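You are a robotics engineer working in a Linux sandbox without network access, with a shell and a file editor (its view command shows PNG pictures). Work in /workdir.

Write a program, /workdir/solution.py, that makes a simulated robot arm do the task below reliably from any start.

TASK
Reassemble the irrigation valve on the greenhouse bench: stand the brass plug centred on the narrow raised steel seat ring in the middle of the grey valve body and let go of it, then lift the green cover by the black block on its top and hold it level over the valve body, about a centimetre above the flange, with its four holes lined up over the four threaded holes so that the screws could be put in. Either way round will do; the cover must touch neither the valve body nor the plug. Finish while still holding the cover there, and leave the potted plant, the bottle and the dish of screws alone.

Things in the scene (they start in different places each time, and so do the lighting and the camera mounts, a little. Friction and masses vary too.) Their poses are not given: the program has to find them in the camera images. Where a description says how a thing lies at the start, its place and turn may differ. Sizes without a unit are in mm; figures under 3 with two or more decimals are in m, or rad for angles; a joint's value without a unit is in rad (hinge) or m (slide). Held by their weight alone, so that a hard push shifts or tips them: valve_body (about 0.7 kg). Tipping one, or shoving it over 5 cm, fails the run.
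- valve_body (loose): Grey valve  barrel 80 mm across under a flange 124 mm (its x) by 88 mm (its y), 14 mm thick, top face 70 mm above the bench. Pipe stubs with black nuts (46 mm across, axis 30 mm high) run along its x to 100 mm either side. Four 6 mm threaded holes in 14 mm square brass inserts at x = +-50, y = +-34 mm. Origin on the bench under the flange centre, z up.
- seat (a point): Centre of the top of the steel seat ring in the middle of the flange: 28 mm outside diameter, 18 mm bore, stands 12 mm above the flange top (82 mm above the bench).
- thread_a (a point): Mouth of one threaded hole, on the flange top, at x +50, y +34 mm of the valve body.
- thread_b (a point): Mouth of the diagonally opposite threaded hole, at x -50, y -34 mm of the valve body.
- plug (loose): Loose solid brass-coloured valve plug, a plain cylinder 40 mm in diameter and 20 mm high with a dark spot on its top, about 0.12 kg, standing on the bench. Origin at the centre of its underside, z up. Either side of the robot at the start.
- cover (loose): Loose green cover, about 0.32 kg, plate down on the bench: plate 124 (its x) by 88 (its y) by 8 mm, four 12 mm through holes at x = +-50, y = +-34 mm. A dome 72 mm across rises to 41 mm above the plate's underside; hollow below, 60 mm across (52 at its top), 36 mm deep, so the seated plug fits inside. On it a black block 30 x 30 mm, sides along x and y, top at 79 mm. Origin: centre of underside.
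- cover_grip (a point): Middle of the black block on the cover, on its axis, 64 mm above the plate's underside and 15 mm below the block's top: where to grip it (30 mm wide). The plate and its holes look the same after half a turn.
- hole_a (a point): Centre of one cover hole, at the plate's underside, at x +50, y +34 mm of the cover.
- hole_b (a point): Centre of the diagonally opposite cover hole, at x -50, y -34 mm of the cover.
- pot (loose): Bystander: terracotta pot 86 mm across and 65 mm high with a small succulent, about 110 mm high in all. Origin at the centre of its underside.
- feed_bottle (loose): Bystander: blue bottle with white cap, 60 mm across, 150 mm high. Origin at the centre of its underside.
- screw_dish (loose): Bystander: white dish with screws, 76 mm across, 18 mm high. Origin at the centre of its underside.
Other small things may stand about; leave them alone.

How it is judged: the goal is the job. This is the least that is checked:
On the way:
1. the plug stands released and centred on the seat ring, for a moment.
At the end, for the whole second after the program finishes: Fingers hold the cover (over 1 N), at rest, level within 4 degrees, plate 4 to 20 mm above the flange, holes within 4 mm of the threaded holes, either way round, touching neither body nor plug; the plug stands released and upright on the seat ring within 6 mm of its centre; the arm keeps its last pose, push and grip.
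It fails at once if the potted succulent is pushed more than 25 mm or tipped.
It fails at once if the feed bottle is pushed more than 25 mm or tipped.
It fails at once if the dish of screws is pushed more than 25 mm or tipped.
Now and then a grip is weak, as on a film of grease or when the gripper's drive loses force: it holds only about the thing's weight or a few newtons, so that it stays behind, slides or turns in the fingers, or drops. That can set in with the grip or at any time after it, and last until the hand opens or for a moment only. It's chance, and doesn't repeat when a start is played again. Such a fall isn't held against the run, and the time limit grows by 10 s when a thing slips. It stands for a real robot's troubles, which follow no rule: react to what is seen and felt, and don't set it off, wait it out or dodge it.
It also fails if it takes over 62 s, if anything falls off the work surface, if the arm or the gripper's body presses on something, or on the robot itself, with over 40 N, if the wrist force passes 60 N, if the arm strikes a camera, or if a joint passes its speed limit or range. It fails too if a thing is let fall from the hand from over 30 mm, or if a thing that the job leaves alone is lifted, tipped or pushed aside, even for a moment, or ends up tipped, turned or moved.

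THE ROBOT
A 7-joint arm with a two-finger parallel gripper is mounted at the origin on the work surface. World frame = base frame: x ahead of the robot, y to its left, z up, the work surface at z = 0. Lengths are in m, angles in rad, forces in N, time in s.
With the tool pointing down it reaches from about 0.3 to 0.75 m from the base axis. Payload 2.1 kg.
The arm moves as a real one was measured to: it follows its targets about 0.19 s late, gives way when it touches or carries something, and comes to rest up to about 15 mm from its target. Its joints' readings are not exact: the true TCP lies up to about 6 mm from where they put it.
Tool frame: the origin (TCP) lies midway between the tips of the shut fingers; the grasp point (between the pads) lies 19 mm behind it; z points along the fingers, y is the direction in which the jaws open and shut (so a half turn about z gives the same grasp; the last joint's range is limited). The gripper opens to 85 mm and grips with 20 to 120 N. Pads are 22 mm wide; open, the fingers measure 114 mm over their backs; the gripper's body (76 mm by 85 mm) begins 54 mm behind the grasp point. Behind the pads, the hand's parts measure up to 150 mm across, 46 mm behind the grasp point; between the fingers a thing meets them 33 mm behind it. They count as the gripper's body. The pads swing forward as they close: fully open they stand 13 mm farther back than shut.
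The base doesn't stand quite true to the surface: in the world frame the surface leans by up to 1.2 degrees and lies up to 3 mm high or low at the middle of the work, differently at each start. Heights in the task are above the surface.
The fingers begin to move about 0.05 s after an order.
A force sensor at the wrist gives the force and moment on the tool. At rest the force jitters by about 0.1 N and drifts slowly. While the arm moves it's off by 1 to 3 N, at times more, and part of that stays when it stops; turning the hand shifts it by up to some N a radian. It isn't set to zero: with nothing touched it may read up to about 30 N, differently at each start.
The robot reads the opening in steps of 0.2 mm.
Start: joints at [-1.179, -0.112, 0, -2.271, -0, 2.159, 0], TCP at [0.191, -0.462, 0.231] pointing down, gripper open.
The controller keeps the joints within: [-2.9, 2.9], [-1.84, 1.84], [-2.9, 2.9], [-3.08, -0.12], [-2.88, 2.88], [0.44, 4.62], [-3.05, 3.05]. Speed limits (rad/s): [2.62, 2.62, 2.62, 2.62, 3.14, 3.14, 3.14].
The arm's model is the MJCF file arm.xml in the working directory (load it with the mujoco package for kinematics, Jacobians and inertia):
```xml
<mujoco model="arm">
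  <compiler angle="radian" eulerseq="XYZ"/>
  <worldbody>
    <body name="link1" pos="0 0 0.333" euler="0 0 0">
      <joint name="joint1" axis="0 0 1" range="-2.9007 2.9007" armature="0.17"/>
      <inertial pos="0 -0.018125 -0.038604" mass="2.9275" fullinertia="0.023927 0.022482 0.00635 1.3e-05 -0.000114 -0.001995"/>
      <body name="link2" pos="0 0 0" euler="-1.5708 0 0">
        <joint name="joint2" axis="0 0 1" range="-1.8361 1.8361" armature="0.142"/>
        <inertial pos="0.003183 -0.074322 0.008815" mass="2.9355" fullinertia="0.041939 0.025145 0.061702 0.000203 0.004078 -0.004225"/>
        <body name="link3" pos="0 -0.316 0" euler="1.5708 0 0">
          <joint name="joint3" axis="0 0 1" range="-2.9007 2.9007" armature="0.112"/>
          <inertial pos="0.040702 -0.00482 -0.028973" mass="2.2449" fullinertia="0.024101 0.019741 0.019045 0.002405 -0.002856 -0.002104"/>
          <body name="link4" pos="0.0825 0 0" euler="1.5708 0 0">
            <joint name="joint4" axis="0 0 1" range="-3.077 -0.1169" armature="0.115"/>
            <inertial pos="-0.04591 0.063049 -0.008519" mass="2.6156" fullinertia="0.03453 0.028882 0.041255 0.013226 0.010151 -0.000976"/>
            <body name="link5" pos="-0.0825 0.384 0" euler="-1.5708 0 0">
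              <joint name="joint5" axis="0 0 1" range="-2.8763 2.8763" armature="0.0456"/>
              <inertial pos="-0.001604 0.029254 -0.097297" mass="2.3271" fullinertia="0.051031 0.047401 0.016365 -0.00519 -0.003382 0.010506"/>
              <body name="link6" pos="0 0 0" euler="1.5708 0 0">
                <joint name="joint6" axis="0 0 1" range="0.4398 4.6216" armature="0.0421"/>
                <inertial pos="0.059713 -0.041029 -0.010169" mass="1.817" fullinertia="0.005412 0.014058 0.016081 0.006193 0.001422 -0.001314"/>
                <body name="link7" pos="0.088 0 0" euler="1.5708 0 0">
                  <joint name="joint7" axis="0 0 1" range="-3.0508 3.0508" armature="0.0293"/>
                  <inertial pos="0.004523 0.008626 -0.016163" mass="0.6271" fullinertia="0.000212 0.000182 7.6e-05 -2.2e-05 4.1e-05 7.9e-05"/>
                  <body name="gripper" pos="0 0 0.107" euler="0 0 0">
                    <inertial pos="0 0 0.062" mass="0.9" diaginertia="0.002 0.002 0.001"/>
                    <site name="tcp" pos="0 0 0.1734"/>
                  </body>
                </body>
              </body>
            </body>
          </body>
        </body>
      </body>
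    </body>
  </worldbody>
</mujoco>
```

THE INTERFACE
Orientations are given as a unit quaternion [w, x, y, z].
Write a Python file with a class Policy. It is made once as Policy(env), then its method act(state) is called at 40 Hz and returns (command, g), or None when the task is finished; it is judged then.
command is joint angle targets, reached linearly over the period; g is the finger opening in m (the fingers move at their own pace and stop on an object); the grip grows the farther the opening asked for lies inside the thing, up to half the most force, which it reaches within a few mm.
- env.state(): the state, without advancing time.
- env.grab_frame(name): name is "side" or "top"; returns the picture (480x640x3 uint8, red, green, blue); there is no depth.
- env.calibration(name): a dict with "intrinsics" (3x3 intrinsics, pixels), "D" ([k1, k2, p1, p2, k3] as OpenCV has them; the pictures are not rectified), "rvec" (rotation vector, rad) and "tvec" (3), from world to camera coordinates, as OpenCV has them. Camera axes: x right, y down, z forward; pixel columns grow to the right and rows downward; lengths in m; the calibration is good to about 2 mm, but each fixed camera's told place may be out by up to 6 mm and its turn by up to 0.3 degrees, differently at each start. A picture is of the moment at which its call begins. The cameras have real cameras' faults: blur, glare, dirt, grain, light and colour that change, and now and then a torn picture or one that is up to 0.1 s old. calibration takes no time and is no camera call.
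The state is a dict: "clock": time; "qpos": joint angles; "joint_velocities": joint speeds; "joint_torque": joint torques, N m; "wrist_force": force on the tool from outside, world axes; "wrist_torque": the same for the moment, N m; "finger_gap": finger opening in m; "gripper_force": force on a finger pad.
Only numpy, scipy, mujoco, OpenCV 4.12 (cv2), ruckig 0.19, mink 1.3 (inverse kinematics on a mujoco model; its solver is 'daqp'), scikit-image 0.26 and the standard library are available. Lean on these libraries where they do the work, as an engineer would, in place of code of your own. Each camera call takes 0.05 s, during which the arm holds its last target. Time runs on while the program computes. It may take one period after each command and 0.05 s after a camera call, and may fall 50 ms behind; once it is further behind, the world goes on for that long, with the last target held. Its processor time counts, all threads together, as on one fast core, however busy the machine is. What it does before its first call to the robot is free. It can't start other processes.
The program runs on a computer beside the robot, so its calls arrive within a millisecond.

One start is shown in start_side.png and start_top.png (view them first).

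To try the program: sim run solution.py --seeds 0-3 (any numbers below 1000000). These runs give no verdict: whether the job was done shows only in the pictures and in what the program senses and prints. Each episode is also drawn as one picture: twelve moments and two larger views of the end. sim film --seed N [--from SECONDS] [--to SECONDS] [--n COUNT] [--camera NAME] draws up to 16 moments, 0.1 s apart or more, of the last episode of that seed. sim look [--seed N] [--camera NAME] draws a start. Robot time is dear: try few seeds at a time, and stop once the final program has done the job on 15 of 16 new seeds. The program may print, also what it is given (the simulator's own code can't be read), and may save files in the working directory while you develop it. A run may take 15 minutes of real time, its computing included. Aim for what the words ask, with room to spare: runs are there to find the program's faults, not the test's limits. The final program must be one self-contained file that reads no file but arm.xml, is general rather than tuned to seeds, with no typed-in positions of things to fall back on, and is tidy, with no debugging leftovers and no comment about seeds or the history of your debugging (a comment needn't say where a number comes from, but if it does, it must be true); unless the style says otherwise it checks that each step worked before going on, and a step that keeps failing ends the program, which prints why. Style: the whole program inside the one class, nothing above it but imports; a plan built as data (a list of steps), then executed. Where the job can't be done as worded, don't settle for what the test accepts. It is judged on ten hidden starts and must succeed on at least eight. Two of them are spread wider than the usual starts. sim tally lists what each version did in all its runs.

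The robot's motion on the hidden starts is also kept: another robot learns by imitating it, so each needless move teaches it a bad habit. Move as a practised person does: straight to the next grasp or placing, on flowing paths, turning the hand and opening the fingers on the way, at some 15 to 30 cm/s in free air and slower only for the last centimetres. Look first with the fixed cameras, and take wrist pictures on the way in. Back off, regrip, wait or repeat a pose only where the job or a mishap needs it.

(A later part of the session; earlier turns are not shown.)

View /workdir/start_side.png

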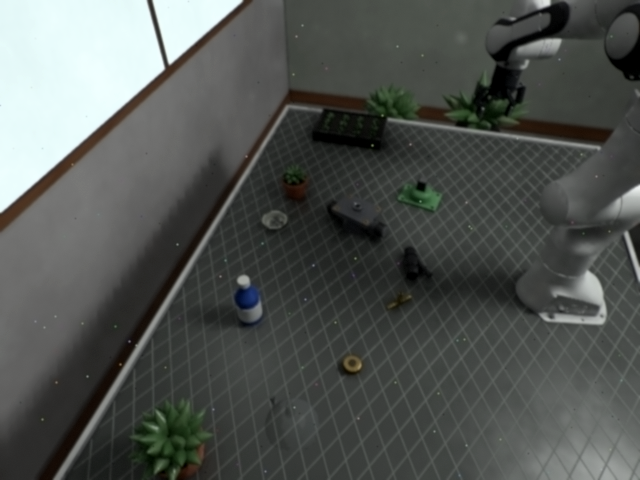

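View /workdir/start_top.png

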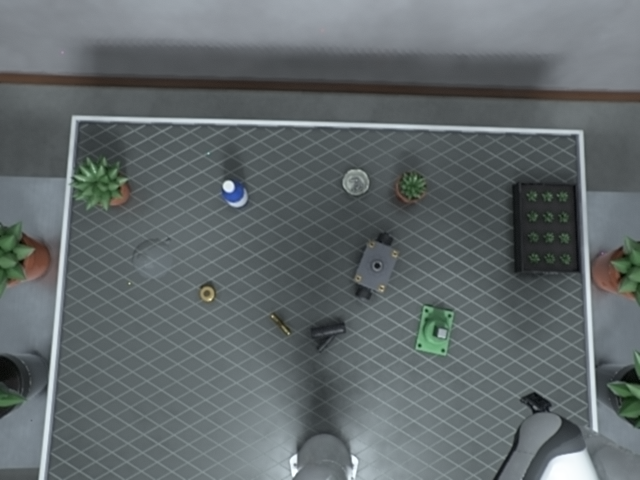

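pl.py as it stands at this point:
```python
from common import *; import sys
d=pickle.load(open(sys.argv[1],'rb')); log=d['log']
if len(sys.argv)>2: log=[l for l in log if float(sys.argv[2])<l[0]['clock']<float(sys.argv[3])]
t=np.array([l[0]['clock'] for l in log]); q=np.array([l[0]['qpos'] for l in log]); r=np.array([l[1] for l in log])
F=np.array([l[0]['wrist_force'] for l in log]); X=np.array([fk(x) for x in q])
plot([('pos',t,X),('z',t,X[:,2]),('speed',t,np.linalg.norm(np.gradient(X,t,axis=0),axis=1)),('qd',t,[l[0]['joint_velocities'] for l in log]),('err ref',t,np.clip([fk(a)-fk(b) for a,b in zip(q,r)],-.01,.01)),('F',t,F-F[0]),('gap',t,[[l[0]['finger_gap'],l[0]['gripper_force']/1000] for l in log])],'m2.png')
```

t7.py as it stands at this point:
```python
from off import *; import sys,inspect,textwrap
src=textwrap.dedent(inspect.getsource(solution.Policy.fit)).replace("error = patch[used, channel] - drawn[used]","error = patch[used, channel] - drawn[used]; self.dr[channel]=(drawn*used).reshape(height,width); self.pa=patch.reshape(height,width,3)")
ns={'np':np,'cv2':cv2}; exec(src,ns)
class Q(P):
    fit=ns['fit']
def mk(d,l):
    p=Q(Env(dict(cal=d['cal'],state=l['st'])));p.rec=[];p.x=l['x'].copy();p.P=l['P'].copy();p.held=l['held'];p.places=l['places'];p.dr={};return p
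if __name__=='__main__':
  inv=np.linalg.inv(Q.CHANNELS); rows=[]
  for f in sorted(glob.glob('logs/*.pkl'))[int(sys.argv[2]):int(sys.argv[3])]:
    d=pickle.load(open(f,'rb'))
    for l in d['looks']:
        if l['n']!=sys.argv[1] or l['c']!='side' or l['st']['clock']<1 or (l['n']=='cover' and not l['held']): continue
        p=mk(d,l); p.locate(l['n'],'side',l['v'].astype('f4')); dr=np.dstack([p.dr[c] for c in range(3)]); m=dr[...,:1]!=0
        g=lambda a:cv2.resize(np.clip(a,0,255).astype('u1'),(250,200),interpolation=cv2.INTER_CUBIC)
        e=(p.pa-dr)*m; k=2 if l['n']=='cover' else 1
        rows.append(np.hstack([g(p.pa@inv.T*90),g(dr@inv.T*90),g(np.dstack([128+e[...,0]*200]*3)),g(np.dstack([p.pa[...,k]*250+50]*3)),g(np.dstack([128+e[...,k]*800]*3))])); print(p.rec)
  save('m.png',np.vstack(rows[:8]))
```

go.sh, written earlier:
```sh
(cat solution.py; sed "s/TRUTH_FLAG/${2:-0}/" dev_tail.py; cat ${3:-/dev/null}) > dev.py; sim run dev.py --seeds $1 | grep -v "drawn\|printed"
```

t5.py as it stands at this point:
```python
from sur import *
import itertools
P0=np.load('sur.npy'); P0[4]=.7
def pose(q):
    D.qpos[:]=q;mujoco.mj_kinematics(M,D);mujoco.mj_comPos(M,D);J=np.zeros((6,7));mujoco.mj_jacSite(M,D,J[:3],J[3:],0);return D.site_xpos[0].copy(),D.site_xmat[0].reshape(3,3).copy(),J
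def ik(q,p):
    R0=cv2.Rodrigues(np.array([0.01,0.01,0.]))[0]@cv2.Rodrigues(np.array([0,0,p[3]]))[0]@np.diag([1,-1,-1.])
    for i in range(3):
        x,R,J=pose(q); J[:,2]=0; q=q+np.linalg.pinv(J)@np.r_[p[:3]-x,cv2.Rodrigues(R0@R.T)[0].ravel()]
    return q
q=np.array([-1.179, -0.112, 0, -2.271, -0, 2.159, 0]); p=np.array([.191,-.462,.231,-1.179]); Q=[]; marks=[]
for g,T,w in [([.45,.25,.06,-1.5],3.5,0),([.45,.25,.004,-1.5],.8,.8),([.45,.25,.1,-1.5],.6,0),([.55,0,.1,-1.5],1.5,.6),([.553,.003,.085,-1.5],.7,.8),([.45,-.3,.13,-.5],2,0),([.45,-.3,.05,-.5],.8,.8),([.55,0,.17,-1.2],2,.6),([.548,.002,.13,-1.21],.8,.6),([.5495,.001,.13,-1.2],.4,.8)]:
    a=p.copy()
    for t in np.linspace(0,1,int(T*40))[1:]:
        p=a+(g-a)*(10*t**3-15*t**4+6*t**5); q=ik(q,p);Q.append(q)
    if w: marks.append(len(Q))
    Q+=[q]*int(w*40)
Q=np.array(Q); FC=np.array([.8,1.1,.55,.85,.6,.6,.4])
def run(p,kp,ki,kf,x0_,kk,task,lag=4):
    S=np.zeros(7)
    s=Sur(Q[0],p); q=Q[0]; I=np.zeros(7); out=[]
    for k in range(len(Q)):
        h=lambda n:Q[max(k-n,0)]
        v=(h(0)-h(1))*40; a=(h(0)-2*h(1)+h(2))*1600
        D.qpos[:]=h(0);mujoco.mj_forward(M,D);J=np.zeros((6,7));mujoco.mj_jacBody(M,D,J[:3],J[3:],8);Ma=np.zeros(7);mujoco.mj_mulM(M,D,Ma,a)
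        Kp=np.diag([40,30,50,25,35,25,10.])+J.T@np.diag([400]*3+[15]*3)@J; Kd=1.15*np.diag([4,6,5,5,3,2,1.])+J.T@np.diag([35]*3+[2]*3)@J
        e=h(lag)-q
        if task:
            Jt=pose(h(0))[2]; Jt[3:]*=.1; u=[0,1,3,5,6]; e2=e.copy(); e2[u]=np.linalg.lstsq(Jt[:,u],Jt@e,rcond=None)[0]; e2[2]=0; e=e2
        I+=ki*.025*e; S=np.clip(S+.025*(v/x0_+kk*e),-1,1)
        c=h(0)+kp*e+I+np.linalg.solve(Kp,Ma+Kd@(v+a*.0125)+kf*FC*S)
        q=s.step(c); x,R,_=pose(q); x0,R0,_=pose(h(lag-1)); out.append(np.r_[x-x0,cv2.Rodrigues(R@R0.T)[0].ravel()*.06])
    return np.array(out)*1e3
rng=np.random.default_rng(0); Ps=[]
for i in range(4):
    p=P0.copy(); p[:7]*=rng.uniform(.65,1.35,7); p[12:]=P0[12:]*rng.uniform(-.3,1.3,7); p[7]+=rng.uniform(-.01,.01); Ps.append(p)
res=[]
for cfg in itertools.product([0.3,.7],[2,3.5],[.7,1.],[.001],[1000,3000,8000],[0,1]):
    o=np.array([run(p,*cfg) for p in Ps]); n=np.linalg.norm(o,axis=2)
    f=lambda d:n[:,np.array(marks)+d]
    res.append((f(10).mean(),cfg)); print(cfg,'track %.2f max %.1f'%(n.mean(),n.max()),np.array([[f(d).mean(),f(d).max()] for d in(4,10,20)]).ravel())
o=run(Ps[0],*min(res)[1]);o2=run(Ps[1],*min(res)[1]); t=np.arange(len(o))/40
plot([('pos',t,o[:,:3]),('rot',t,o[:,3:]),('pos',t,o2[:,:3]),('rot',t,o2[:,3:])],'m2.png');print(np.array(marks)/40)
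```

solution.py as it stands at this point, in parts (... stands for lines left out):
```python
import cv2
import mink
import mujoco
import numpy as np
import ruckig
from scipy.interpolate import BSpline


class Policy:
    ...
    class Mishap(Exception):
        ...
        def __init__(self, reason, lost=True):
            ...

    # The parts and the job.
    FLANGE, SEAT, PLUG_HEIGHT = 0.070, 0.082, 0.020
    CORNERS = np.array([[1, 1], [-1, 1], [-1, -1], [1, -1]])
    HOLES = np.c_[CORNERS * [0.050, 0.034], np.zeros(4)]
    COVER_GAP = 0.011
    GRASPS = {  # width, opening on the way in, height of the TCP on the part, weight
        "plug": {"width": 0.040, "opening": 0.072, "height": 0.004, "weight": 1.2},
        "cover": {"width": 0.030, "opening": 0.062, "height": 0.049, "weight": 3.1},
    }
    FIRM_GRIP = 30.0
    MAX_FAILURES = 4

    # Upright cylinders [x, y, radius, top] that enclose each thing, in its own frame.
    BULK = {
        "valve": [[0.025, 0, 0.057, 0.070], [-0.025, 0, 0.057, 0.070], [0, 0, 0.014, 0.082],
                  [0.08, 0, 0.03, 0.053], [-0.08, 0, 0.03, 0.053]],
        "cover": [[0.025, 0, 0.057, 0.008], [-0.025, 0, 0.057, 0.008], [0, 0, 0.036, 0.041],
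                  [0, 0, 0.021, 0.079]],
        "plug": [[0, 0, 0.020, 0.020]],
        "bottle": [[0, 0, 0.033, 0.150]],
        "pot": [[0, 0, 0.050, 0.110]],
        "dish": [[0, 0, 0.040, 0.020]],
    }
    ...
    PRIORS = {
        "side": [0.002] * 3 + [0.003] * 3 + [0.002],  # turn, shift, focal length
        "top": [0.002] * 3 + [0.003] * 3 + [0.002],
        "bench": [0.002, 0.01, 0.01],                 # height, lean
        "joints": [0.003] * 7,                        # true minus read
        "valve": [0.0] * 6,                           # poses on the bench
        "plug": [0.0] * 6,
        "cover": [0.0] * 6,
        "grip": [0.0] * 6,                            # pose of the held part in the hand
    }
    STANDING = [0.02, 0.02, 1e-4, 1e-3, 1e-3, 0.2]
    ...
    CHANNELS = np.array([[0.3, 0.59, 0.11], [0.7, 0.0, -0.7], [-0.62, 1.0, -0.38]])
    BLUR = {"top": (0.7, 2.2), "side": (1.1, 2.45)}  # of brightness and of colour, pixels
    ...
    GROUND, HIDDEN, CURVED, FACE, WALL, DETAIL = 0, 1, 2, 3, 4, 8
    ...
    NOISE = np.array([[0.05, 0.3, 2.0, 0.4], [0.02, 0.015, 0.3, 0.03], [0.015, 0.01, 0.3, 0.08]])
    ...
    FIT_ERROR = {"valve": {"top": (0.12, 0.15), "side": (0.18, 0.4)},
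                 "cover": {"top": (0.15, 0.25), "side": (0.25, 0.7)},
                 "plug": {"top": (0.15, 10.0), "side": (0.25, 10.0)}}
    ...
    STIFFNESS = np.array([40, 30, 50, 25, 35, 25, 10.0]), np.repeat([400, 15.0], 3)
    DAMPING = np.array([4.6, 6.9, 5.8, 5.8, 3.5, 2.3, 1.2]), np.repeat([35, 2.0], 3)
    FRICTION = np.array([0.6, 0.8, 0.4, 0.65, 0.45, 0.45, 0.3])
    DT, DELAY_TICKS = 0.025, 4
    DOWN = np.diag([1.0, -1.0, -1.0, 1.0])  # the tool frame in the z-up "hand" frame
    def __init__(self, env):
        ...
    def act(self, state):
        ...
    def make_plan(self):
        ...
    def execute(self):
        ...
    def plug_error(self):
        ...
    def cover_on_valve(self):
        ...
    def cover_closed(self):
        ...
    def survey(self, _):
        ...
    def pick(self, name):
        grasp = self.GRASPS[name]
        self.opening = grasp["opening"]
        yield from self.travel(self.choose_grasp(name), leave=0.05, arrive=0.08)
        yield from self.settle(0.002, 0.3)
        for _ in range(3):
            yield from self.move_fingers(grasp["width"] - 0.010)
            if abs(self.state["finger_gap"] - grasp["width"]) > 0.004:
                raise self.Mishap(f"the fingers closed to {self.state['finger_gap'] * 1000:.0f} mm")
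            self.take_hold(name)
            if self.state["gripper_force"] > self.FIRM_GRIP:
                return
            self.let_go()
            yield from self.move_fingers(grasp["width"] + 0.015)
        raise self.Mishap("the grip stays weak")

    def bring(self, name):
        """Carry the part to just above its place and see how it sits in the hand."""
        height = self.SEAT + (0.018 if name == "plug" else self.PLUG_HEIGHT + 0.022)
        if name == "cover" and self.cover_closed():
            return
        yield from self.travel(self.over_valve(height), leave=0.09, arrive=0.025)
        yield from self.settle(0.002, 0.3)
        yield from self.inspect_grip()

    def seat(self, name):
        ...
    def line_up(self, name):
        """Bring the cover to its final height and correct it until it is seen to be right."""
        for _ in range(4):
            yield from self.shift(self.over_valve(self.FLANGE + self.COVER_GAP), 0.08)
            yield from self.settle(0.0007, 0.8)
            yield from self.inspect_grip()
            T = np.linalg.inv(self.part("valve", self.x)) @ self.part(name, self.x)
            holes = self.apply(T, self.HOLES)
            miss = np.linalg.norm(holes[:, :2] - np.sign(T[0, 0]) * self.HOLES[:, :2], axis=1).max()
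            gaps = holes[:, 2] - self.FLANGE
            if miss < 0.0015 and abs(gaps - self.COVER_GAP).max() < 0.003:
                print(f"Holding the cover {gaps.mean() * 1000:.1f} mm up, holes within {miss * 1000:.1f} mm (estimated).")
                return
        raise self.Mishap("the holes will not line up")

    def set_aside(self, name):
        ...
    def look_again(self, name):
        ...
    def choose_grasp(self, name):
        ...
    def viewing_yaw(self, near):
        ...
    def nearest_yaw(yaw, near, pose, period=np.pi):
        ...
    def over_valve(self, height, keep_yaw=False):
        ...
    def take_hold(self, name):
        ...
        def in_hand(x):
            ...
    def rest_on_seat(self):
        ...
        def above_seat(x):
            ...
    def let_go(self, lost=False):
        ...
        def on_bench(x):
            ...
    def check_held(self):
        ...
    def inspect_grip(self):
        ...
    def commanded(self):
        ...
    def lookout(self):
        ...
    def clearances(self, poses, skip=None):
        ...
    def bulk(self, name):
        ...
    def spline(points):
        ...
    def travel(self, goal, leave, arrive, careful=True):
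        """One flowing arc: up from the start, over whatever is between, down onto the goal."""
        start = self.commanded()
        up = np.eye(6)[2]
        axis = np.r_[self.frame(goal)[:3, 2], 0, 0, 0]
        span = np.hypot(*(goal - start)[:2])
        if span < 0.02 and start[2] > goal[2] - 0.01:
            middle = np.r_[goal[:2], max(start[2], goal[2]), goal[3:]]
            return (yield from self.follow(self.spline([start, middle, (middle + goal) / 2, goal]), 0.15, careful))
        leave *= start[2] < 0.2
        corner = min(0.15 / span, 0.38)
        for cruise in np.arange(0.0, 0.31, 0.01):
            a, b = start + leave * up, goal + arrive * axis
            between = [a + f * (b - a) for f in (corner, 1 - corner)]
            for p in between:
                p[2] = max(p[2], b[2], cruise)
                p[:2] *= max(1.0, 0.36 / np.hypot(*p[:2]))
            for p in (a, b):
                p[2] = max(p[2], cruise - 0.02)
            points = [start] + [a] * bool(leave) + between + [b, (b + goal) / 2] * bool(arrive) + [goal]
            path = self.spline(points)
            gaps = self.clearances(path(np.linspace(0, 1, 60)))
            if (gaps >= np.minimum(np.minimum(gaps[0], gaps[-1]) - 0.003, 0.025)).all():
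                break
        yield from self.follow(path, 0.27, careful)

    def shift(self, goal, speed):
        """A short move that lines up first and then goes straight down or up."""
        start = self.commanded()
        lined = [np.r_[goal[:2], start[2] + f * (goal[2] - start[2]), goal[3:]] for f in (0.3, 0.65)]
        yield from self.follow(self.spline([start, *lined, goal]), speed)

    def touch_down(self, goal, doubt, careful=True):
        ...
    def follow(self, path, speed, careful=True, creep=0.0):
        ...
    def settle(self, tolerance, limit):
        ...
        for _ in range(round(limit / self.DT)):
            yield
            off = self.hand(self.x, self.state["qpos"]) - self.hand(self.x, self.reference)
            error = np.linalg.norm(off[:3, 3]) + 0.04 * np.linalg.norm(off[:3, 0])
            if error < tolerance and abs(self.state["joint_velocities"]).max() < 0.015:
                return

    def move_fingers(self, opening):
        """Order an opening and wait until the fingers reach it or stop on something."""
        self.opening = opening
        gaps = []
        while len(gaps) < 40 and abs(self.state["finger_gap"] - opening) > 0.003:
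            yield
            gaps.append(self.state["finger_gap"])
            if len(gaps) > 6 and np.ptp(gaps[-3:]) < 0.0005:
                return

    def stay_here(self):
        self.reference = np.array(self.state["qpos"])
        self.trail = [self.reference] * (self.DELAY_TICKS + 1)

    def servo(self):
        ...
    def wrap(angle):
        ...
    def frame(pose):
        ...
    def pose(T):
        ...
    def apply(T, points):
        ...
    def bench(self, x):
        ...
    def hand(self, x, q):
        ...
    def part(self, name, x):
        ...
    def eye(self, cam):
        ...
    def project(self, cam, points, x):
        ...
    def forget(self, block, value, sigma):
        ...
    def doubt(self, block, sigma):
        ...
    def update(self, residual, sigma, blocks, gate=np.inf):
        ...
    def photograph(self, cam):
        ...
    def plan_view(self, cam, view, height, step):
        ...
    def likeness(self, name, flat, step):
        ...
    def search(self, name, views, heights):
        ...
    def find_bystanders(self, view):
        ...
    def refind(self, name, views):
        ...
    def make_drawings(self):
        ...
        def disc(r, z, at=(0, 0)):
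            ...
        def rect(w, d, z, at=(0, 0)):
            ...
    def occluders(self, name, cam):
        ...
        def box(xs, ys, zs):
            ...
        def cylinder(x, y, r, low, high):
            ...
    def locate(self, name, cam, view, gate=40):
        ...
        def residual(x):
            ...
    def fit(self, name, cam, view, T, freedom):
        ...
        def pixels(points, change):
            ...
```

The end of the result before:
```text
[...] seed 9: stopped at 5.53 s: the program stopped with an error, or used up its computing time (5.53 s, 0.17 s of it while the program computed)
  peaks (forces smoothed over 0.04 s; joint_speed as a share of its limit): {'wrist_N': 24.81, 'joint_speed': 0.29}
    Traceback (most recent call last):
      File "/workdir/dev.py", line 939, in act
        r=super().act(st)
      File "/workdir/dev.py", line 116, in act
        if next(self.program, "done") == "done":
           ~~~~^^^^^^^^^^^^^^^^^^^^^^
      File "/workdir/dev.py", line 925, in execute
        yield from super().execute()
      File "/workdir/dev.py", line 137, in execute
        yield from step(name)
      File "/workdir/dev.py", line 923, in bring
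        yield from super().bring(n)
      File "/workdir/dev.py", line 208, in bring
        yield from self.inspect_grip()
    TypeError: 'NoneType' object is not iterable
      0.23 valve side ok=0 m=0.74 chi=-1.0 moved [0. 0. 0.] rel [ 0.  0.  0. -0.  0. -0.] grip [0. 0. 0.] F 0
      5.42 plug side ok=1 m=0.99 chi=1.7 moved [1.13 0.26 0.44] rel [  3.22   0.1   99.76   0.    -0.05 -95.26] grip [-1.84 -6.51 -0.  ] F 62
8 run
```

```bash
cd /workdir; python - <<'E'
s=open('solution.py').read()
def rep(a,b):
    global s
    assert s.count(a)==1,(s.count(a),a); s=s.replace(a,b)
s=s.replace("yield from self.inspect_grip()","self.inspect_grip()")
rep('''            yield from self.move_fingers(grasp["width"] - 0.010)
''','''            yield from self.close_fingers(grasp["width"])
''')
rep('''    def move_fingers(self, opening):
        """Order an opening and wait until the fingers reach it or stop on something."""
        self.opening = opening
        gaps = []
        while len(gaps) < 40 and abs(self.state["finger_gap"] - opening) > 0.003:
            yield
            gaps.append(self.state["finger_gap"])
            if len(gaps) > 6 and np.ptp(gaps[-3:]) < 0.0005:
                return
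''','''    def open_fingers(self, opening):
        self.opening = opening
        for _ in range(30):
            if self.state["finger_gap"] > opening - 0.003:
                return
            yield

    def close_fingers(self, width):
        """Close briskly, then gently, since the pads swing towards the bench as they shut."""
        while self.opening > width - 0.009:
            gentle = width - 0.004 < self.opening < width + 0.008
            self.opening -= (0.045 if gentle else 0.12) * self.DT
            yield
        for _ in range(10):
            yield
            if self.state["gripper_force"] > 1.5 * self.FIRM_GRIP:
                break
        yield
''')
s=s.replace("self.move_fingers(","self.open_fingers(")
rep('"height": 0.004','"height": 0.005')
open('solution.py','w').write(s)
E
sed -i 's/move_fingers/open_fingers/' dev_tail.py; sh go.sh 9 1;  python pl.py logs/*.pkl
```

View /workdir/m2.png

```text
seed 9: ran (18.53 s, 0.18 s of it while the program computed)
  peaks (forces smoothed over 0.04 s; joint_speed as a share of its limit): {'wrist_N': 15.13, 'joint_speed': 0.37}
      0.23 valve side ok=0 m=0.74 chi=-1.0 moved [0. 0. 0.] rel [ 0.  0.  0. -0.  0. -0.] grip [0. 0. 0.] F 0
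      5.41 plug side ok=1 m=0.99 chi=1.4 moved [1.11 0.35 0.3 ] rel [  3.83   0.91 101.51   0.05   0.03 -95.18] grip [-1.09 -6.01 -0.  ] F 60
      contact at 81.2
      6.66 plug side ok=1 m=0.99 chi=0.1 moved [ 0.08 -0.17  0.04] rel [  1.08  -0.    81.71   0.04  -0.02 -95.39] grip [-1.09 -5.48 -0.  ] F 0
      9.66 cover side ok=1 m=1.00 chi=1.7 moved [-1.61  0.31 -0.14] rel [  6.21 304.45  -0.    -0.     0.    39.47] grip [ 1.95 -5.2  -0.  ] F 59
      TRUTH plug [ 0.02 -0.52] m=1.00
      12.23 cover side ok=1 m=1.00 chi=13.4 moved [-2.22  1.14 -3.6 ] rel [  1.6    2.23 121.15   0.08   0.48   0.17] grip [   1.03  -49.66 -178.94] F 59
      13.28 cover side ok=1 m=1.00 chi=1.3 moved [-0.18  0.22 -0.27] rel [ 0.32 -0.22 81.15 -0.09  0.09  0.05] grip [   0.93  -49.71 -178.9 ] F 59
    Holding the cover 11.1 mm up, holes within 0.4 mm (estimated).
      TRUTH cover xy [-0.3   1.35] gap 12.7 yaw -0.47 m=0.98  worst hole 1.9
    /workdir/logs/1799214914_18461.pkl
1 run
```

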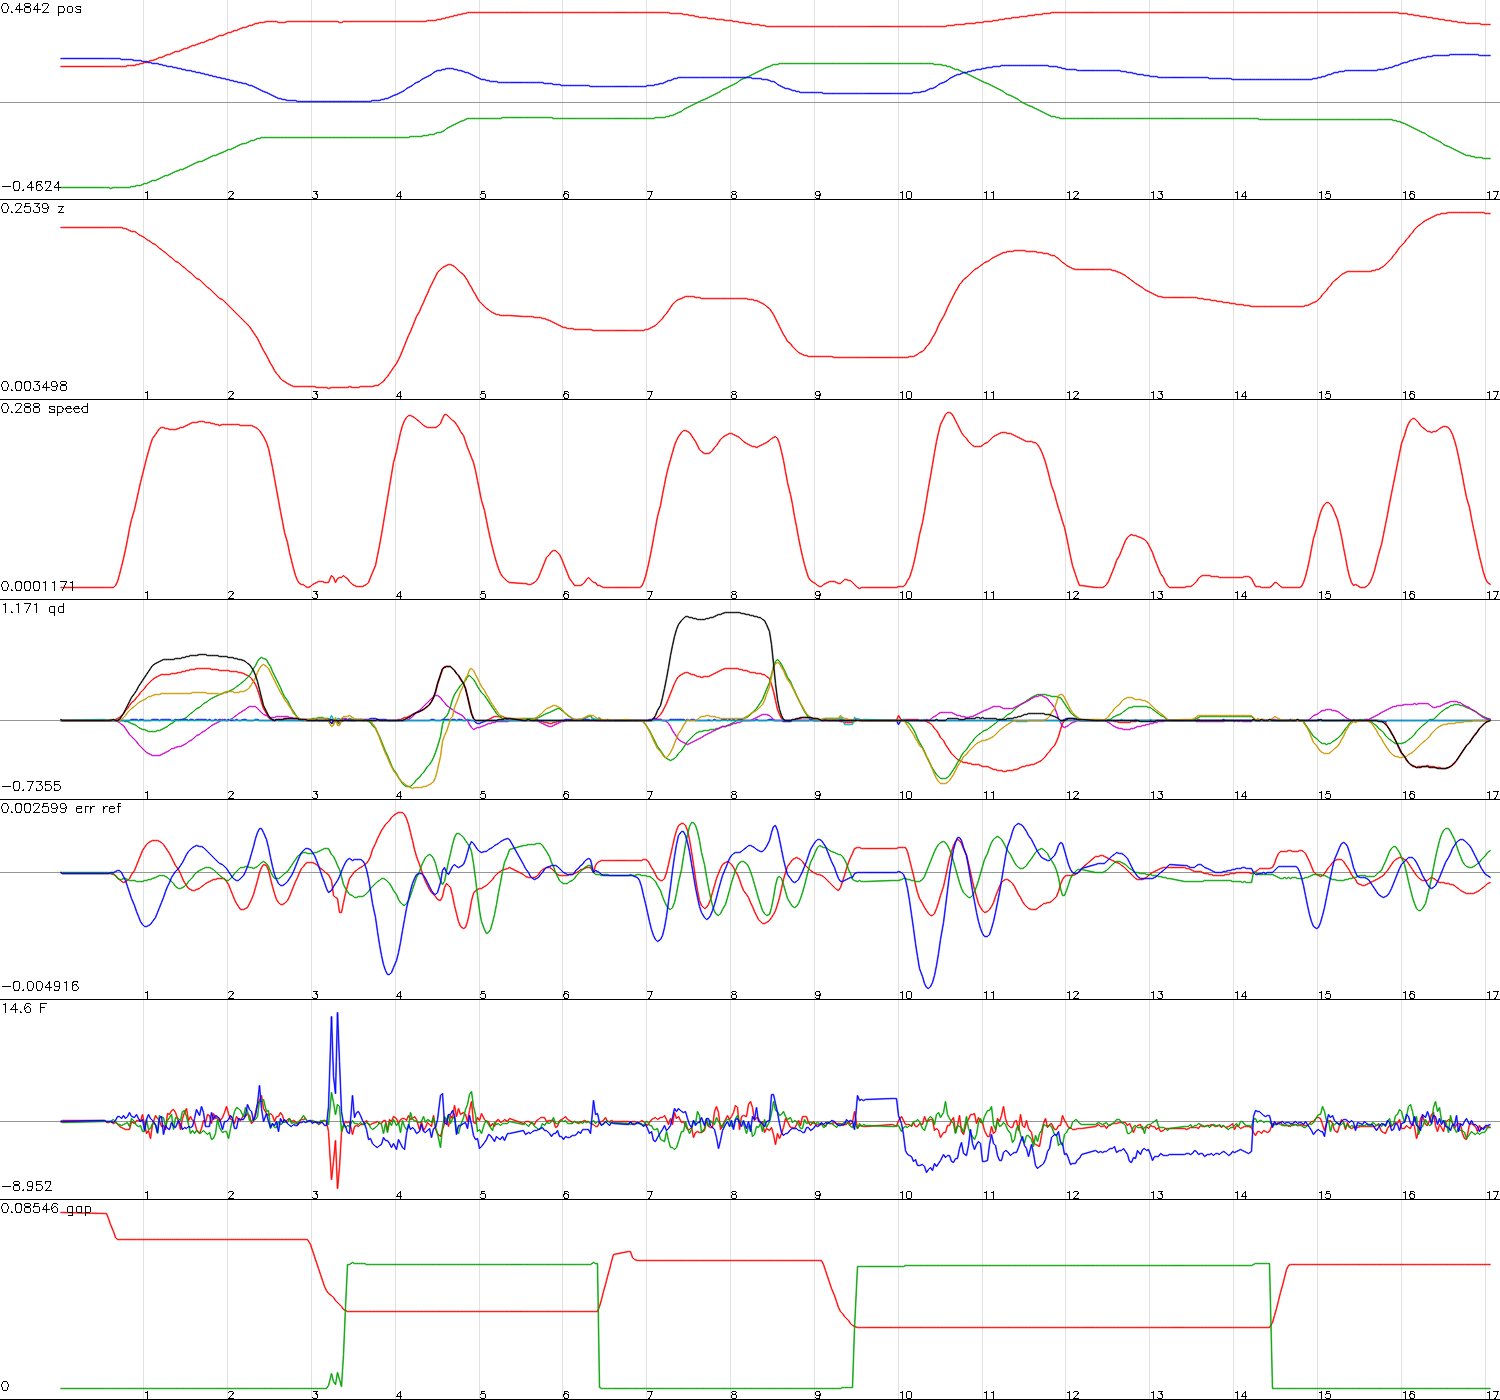

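```bash
cd /workdir; python - <<'E'
s=open('solution.py').read()
def rep(a,b):
    global s
    assert s.count(a)==1,(s.count(a),a); s=s.replace(a,b)
a=s.index("        leave *= start[2] < 0.2"); b=s.index("    def shift(")
s=s[:a]+'''        leave *= start[2] < 0.2
        corner = min(0.15 / span, 0.38)
        for cruise, steep in itertools.product(np.arange(0.0, 0.31, 0.01), (False, True)):
            a, b = start + leave * up, goal + arrive * axis
            between = [a + f * (b - a) for f in (corner, 1 - corner)]
            for p in between:
                p[2] = max(p[2], b[2], cruise)
                p[:2] *= max(1.0, 0.36 / np.hypot(*p[:2]))
            for p in (a, b):
                p[2] = max(p[2], cruise - 0.01)
            rise = [(start + a) / 2] * steep + [a] if leave else []
            fall = [b, (b + goal) / 2] if arrive else []
            path = self.spline([start, *rise, *between, *fall, goal])
            gaps = self.clearances(path(np.linspace(0, 1, 60)))
            if (gaps >= np.minimum(np.minimum(gaps[0], gaps[-1]) - 0.003, 0.02)).all():
                break
        yield from self.follow(path, 0.26, careful)

'''+s[b:]
rep("import cv2\n","import itertools\n\nimport cv2\n")
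rep("self.opening < width + 0.008","self.opening < width + 0.012")
open('solution.py','w').write(s)
E
sh go.sh 2-8 1
```

```text
seed 2: ran (21.62 s, 0.17 s of it while the program computed)
  peaks (forces smoothed over 0.04 s; joint_speed as a share of its limit): {'wrist_N': 5.68, 'joint_speed': 0.31}
      8.12 plug side ok=1 m=0.99 chi=3.2 moved [ 2.43 -0.68 -0.7 ] rel [  3.91   3.08  98.57  -0.19   0.01 -46.03] grip [ 2.85 -5.79 -0.  ] F 60
      contact at 78.8
      9.50 plug side ok=1 m=0.99 chi=0.7 moved [-0.06  0.42 -0.17] rel [ -0.91   2.22  81.45  -0.19   0.12 -46.22] grip [ 0.49 -2.45 -0.  ] F 0
      12.60 cover side ok=1 m=1.00 chi=4.1 moved [ 2.87 -0.19 -0.51] rel [ -59.81 -246.73   -0.02    0.     -0.    -20.28] grip [ 4.8  -1.86 -0.  ] F 60
      TRUTH plug [-1.89  5.31] m=0.99
      15.05 cover side ok=1 m=1.00 chi=0.5 moved [ 0.76 -0.07 -0.02] rel [  0.78   0.51 124.69  -0.03   0.07  -0.1 ] grip [  3.18 -48.83   0.  ] F 60
      16.15 cover side ok=1 m=0.99 chi=0.5 moved [-0.04 -0.06  0.1 ] rel [ 0.31 -0.   81.65 -0.08 -0.04 -0.04] grip [  3.2  -48.71   0.01] F 60
    Holding the cover 11.6 mm up, holes within 0.3 mm (estimated).
      TRUTH cover xy [ 1.93 -0.21] gap 10.5 yaw -0.02 m=0.97  worst hole 2.0
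    /workdir/logs/1799214975_20502.pkl
seed 3: ran (20.48 s, 0.18 s of it while the program computed)
  peaks (forces smoothed over 0.04 s; joint_speed as a share of its limit): {'wrist_N': 4.77, 'joint_speed': 0.26}
      6.86 plug side ok=1 m=0.99 chi=1.1 moved [0.02 0.28 0.91] rel [ -2.21  -1.19 100.56  -0.07   0.08 -74.31] grip [ 0.4  -3.05 -0.  ] F 60
      contact at 81.0
      8.11 plug side ok=1 m=0.99 chi=2.2 moved [-1.07 -0.11 -0.03] rel [ -0.79  -0.5   81.51  -0.06  -0.13 -74.24] grip [-0.67 -1.79  0.  ] F 0
      11.21 cover side ok=1 m=0.99 chi=6.6 moved [ 0.11 -0.2   0.36] rel [  20.82 -247.59    0.02   -0.     -0.    -16.14] grip [-0.89 -1.87  0.  ] F 61
      TRUTH plug [-0.87  0.61] m=0.99
      13.71 cover side ok=1 m=0.99 chi=5.9 moved [ 0.62  1.36 -0.65] rel [ -1.96   1.51 123.91   0.25  -0.11  -0.44] grip [ -1.89 -49.95  89.37] F 60
      14.78 cover side ok=1 m=0.98 chi=1.3 moved [-0.27 -0.    0.02] rel [-0.02  0.21 81.24  0.06 -0.03  0.  ] grip [ -1.61 -49.81  89.38] F 60
    Holding the cover 11.2 mm up, holes within 0.2 mm (estimated).
      TRUTH cover xy [ 0.28 -1.37] gap 11.2 yaw 0.40 m=0.98  worst hole 1.8
    /workdir/logs/1799214974_20501.pkl
seed 4: ran (20.32 s, 0.2 s of it while the program computed)
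  peaks (forces smoothed over 0.04 s; joint_speed as a share of its limit): {'wrist_N': 11.39, 'joint_speed': 0.27}
      6.90 plug side ok=1 m=0.99 chi=2.9 moved [-2.23 -0.18 -0.47] rel [ -5.27  -3.55  99.65   0.06   0.05 -47.3 ] grip [-0.51 -4.57  0.  ] F 60
      contact at 82.4
      8.05 plug side ok=1 m=0.98 chi=0.0 moved [-0.11 -0.06  0.02] rel [  0.27  -0.18  81.91   0.24  -0.26 -47.24] grip [-0.12 -4.88  0.  ] F 0
      10.85 cover side ok=1 m=0.98 chi=2.7 moved [0.89 0.09 0.07] rel [ 122.19 -231.61   -0.     -0.      0.    -36.29] grip [ 1.39 -4.78 -0.  ] F 61
      TRUTH plug [-0.39  0.47] m=1.00
      13.35 cover side ok=1 m=0.98 chi=7.2 moved [ 3.32 -0.88 -0.58] rel [  0.12   1.02 123.83  -0.13  -0.07  -0.26] grip [  4.68 -49.09  -0.1 ] F 53
      14.65 cover side ok=1 m=0.97 chi=1.1 moved [ 0.48 -0.1  -0.08] rel [ 0.43 -0.21 81.11 -0.15 -0.05  0.18] grip [  5.16 -49.24  -0.05] F 53
    Holding the cover 11.1 mm up, holes within 0.7 mm (estimated).
      TRUTH cover xy [ 0.45 -0.85] gap 10.7 yaw 0.40 m=0.99  worst hole 1.4
    /workdir/logs/1799214975_20503.pkl
seed 5: ran (19.24 s, 0.22 s of it while the program computed)
  peaks (forces smoothed over 0.04 s; joint_speed as a share of its limit): {'wrist_N': 8.54, 'joint_speed': 0.26}
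      6.14 plug side ok=1 m=0.99 chi=0.9 moved [-0.75 -1.72 -0.03] rel [ -1.38  -2.6  100.43  -0.14   0.15 -57.28] grip [ 0.22 -3.62  0.  ] F 60
      contact at 84.6
      7.04 plug side ok=1 m=0.99 chi=0.1 moved [-0.11 -0.24 -0.  ] rel [  1.19  -1.01  82.41  -0.09  -0.19 -57.2 ] grip [ 0.87 -4.94  0.  ] F 0
      9.74 cover side ok=1 m=1.00 chi=1.2 moved [-0.86 -0.36  0.16] rel [-137.7   187.85    0.01   -0.      0.     26.58] grip [ 1.99 -4.44 -0.  ] F 60
      TRUTH plug [ 1.51 -0.57] m=0.98
      12.09 cover side ok=1 m=1.00 chi=3.7 moved [-0.84  0.36 -1.66] rel [  0.53   0.57 122.4   -0.27   0.17   0.16] grip [  0.85 -48.91  89.63] F 59
      13.17 cover side ok=1 m=1.00 chi=0.5 moved [-0.05 -0.16  0.12] rel [ 0.47 -0.34 81.27 -0.11 -0.04 -0.01] grip [  1.03 -48.8   89.66] F 59
    Holding the cover 11.3 mm up, holes within 0.6 mm (estimated).
      TRUTH cover xy [0.01 0.75] gap 12.9 yaw -0.25 m=0.97  worst hole 1.0
    /workdir/logs/1799214972_20505.pkl
seed 6: ran (20.59 s, 0.14 s of it while the program computed)
  peaks (forces smoothed over 0.04 s; joint_speed as a share of its limit): {'wrist_N': 12.59, 'joint_speed': 0.34}
      5.74 plug side ok=1 m=0.99 chi=1.4 moved [-1.1  -1.62  0.27] rel [ -3.93  -1.7  100.07   0.    -0.08 -62.62] grip [-0.93 -4.73  0.  ] F 60
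      contact at 81.6
      6.97 plug side ok=1 m=0.99 chi=0.3 moved [ 0.05 -0.48  0.01] rel [  0.98   0.35  81.92   0.06  -0.41 -62.71] grip [-0.84 -4.33  0.  ] F 0
      10.19 cover side ok=1 m=0.98 chi=20.2 moved [-1.39  0.68 -0.36] rel [-85.75 369.07  -0.01   0.     0.   -60.85] grip [ 0.19 -3.88 -0.  ] F 61
      TRUTH plug [0.99 2.26] m=0.99
      13.22 cover side ok=1 m=0.99 chi=2.9 moved [3.65 0.32 1.01] rel [  1.15   1.8  123.6   -0.23  -0.08   0.11] grip [  3.81 -47.91   0.  ] F 60
      15.04 cover side ok=1 m=0.98 chi=2.3 moved [ 0.4  -0.22  0.21] rel [ 0.35 -0.97 81.27 -0.27 -0.13 -0.02] grip [  3.91 -47.97  -0.05] F 60
    Holding the cover 11.3 mm up, holes within 1.0 mm (estimated).
      TRUTH cover xy [ 0.4  -0.62] gap 11.7 yaw -0.06 m=0.99  worst hole 0.8
    /workdir/logs/1799215006_26055.pkl
seed 7: ran (20.02 s, 0.17 s of it while the program computed)
  peaks (forces smoothed over 0.04 s; joint_speed as a share of its limit): {'wrist_N': 6.46, 'joint_speed': 0.42}
      6.82 plug side ok=1 m=0.99 chi=2.7 moved [-1.53 -0.23 -1.96] rel [ -2.06  -0.04  98.47   0.12   0.18 -54.09] grip [ 1.19 -4.32  0.  ] F 60
      contact at 81.6
      7.74 plug side ok=1 m=0.96 chi=0.4 moved [-0.04  0.36 -0.11] rel [  0.36   0.42  82.03   0.05  -0.37 -53.93] grip [ 1.19 -4.04 -0.  ] F 0
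      10.77 cover side ok=1 m=0.98 chi=1.6 moved [ 1.1   0.35 -0.28] rel [ -81.6  -173.89   -0.01    0.     -0.     80.82] grip [ 2.97 -4.   -0.  ] F 60
      TRUTH plug [-0.37  3.04] m=0.99
      13.52 cover side ok=1 m=0.98 chi=5.8 moved [ 1.52  3.67 -0.72] rel [  1.11   3.31 123.3    0.09   0.01   0.1 ] grip [ -1.87 -50.84  89.52] F 60
      14.59 cover side ok=1 m=0.98 chi=1.5 moved [-0.09  0.39 -0.09] rel [ 0.01  0.18 81.19  0.02 -0.03 -0.13] grip [ -1.8  -50.9   89.54] F 60
    Holding the cover 11.2 mm up, holes within 0.3 mm (estimated).
      TRUTH cover xy [ 0.79 -0.38] gap 9.1 yaw 0.02 m=0.98  worst hole 0.9
    /workdir/logs/1799215010_26277.pkl
seed 8: ran (20.27 s, 0.19 s of it while the program computed)
  peaks (forces smoothed over 0.04 s; joint_speed as a share of its limit): {'wrist_N': 4.69, 'joint_speed': 0.25}
      6.12 plug side ok=1 m=0.99 chi=2.5 moved [-1.28 -2.88  0.33] rel [ -4.08  -2.73 101.21  -0.25   0.3  -86.81] grip [ 1.   -2.68  0.  ] F 60
      contact at 81.5
      7.39 plug side ok=1 m=0.99 chi=1.6 moved [-0.3  -1.18  0.01] rel [  0.02  -0.72  81.53  -0.28  -0.17 -86.8 ] grip [ 1.25 -2.12  0.  ] F 0
      10.39 cover side ok=1 m=0.98 chi=3.0 moved [-0.73 -0.1   0.31] rel [-11.37 263.09   0.    -0.     0.    56.2 ] grip [-0.45 -1.94 -0.  ] F 60
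      TRUTH plug [-0.21 -0.49] m=0.99
      13.19 cover side ok=1 m=0.98 chi=3.0 moved [-0.25 -0.09 -0.22] rel [ -0.61   0.53 123.06   0.12   0.15   0.21] grip [ -0.63 -48.42  89.77] F 59
      14.32 cover side ok=1 m=0.97 chi=1.8 moved [-0.12 -0.13  0.05] rel [ 0.24 -0.02 81.38 -0.02  0.03  0.14] grip [ -0.23 -48.19  89.84] F 59
    Holding the cover 11.4 mm up, holes within 0.3 mm (estimated).
      TRUTH cover xy [ 0.5  -0.37] gap 11.8 yaw -0.13 m=0.98  worst hole 0.8
    /workdir/logs/1799215008_26280.pkl
7 run
```

```bash
cd /workdir; cat > t9.py <<'E'
from t7 import *
def plugerr(show=False,cls=None):
  E=[];rows=[];inv=np.linalg.inv(Q.CHANNELS)
  for f in sorted(glob.glob('logs/*.pkl')):
    d=pickle.load(open(f,'rb'))
    if 'plug' not in d['truth'] or d['truth']['plug'][1]<.97: continue
    L=[l for l in d['looks'] if l['n']=='plug' and l['st']['clock']>1]
    if len(L)!=2: continue
    tr=d['truth']['plug'][0]; e=[]; r=[]
    for l in L:
        p=mk(d,l); T=p.part('valve',p.x)@p.frame(tr); T[:3,3]+=(p.hand(p.x,l['st']['qpos'])-p.hand(p.x,L[1]['st']['qpos']))[:3,3]
        T2,m=p.fit('plug','side',l['v'].astype('f4'),p.part('plug',p.x),np.array([.01,.01,.001,.001,.001,.001])); c=np.array([[0,0,.02]])
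        e+=list((p.project('side',p.apply(T2,c),p.x)-p.project('side',p.apply(T,c),p.x))[0])
        dr=np.dstack([p.dr[c] for c in range(3)]); g=lambda a:cv2.resize(np.clip(a,0,255).astype('u1'),(190,190),interpolation=cv2.INTER_CUBIC); er=(p.pa-dr)*(dr[...,:1]!=0)
        r+=[g(p.pa@inv.T*110),g(dr@inv.T*110),g(np.dstack([128+er[...,0]*200]*3)),g(np.dstack([128+er[...,1]*800]*3))]
    E.append(e); rows.append(np.hstack(r))
  E=np.array(E)
  if show: print(E); save('m.png',np.vstack(rows[:8]))
  print('plug px err hover/released: mean',E.mean(0),'rms',np.sqrt((E**2).mean(0)),'max',abs(E).max(0))
if __name__=='__main__': plugerr(True)
E
python t9.py
```

View /workdir/m.png

```text
[[-0.44  0.26 -0.39  0.12]
 [ 0.14 -0.28  0.24 -0.2 ]
 [-0.44 -0.35  0.25 -0.12]
 [ 0.35 -0.44  0.34 -0.46]
 [-0.07 -0.14  0.01 -0.25]
 [ 0.3  -0.37  0.29 -0.52]
 [-0.3   0.4  -0.   -0.08]
 [ 0.38 -0.57  0.27 -0.58]]
plug px err hover/released: mean [-0.01 -0.19  0.13 -0.26] rms [0.33 0.37 0.26 0.35] max [0.44 0.57 0.39 0.58]
```

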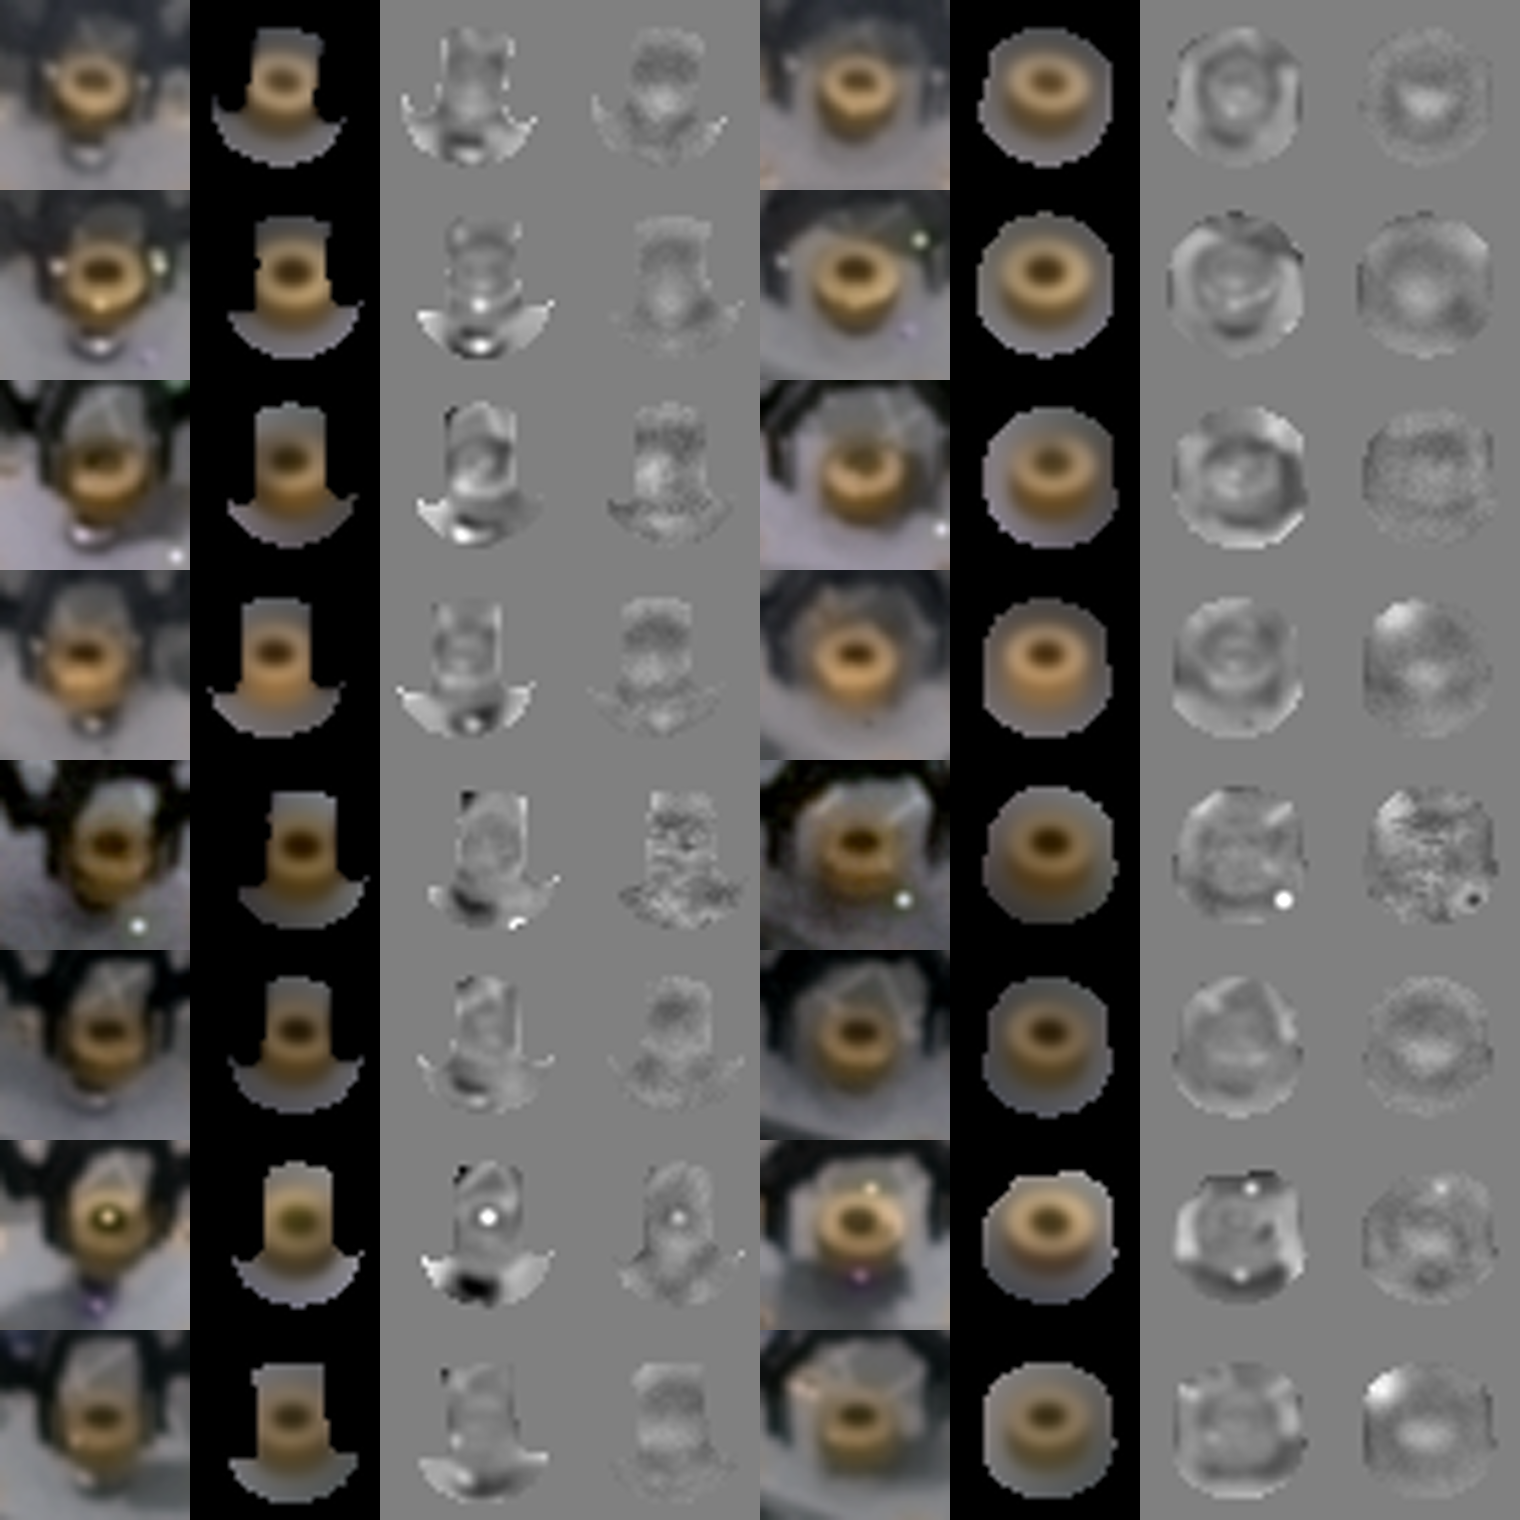

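```bash
cd /workdir; cat > t10.py <<'E'
from t7 import *
for f in sorted(glob.glob('logs/*.pkl')):
    d=pickle.load(open(f,'rb'))
    L=[l for l in d['looks'] if l['n']=='plug' and l['st']['clock']>1]; out=[]
    for l in d['looks'][:6]:
        p=mk(d,l); p.x=L[1]['x'].copy() ; n,c=l['n'],l['c']
        if n=='plug': p.x[p.at['plug']]=L[0]['x'][p.at['plug']]
        T=p.part(n,p.x); T2,m=p.fit(n,c,l['v'].astype('f4'),T,np.array([.01,.01,.001,.001,.001,.03 if n!='plug' else .001])); mm=p.drawings[n][1]
        out+=list((p.project(c,p.apply(T2,mm),p.x)-p.project(c,p.apply(T,mm),p.x)).mean(0))
    print(f[-9:-4],np.array(out),p.x[p.at['side']]*1e3,p.x[p.at['top']]*1e3,p.x[p.at['joints']]*1e3)
E
python t10.py
```

```text
18461 [-0.    0.01 -0.13  0.68 -0.06 -0.04  0.09  0.03  0.28  0.67  0.14  0.44] [-1.93 -0.58 -0.42 -0.13  2.88  0.22 -0.21] [ 1.5   0.81  0.58  1.22 -2.8  -0.01  0.  ] [ 0.37 -0.6   0.41  1.76  0.04  0.65  0.  ]
20505 [-0.   -0.01 -0.02  0.08 -0.01 -0.07  0.1  -0.27  0.01 -0.24 -0.42  0.06] [-0.55 -1.   -1.08  0.66  0.39  0.84 -0.68] [-0.51  0.43  1.93  0.1   0.88  0.42 -0.22] [-0.82  1.25 -0.79 -2.29 -0.3  -0.95 -0.  ]
20501 [ 0.06  0.01 -0.02  0.12 -0.03 -0.   -0.01 -0.12 -0.38  0.05 -0.04  0.34] [-0.04  0.36  0.24 -0.08  1.75 -1.03  0.63] [-0.16  0.63 -0.48  1.81  0.36  0.27 -0.17] [-0.02  0.65  0.06  0.18 -0.08 -0.13  0.  ]
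20502 [-0.05 -0.06  0.06 -0.16  0.01  0.04 -0.16  0.1  -0.84  1.26  2.18  0.28] [-1.34 -2.18  0.93 -4.69  2.69  0.6  -0.32] [ 0.79  0.92 -0.95  0.32 -1.83  0.15 -0.07] [ 1.    0.41  0.98  0.26  0.47  0.18 -0.02]
20503 [ 0.    0.01  0.02 -0.02  0.08  0.01 -0.3   0.02 -0.17 -1.03 -0.92 -0.08] [-0.2  -1.2  -1.4   0.99  0.18  0.79 -0.52] [-1.37  0.5   2.21  0.44  2.41 -0.53  0.29] [-0.65  0.69 -0.84 -2.53  0.02 -1.2  -0.  ]
26055 [ 0.    0.   -0.02  0.01 -0.    0.02 -0.09 -0.02 -0.48 -1.59 -1.24  0.14] [-0.52  0.69  1.41 -0.54 -0.1  -0.08  0.06] [-1.38  0.38 -1.69  0.93  2.71 -0.21  0.11] [-0.49  0.78 -0.46 -1.4  -0.15 -0.78 -0.  ]
26280 [-0.02 -0.04  0.03 -0.02 -0.01 -0.03  0.01 -0.05 -0.2  -0.73 -0.75  0.03] [ 0.27  1.02 -0.43  3.6  -1.3   0.97 -0.63] [-0.37 -0.43  0.8  -0.98  0.31 -0.5   0.29] [-0.46  1.17 -0.43 -2.38 -0.14 -1.27  0.  ]
26277 [ 0.    0.07 -0.18 -0.02  0.06 -0.06  0.03  0.2   0.16 -0.19  0.12 -0.37] [-1.11 -1.16 -1.01 -0.94  1.03  0.48 -0.26] [-0.56  0.66  0.94  0.86  1.68  0.14 -0.09] [ 0.42  1.5   0.25 -2.5   0.67 -1.03  0.  ]
```

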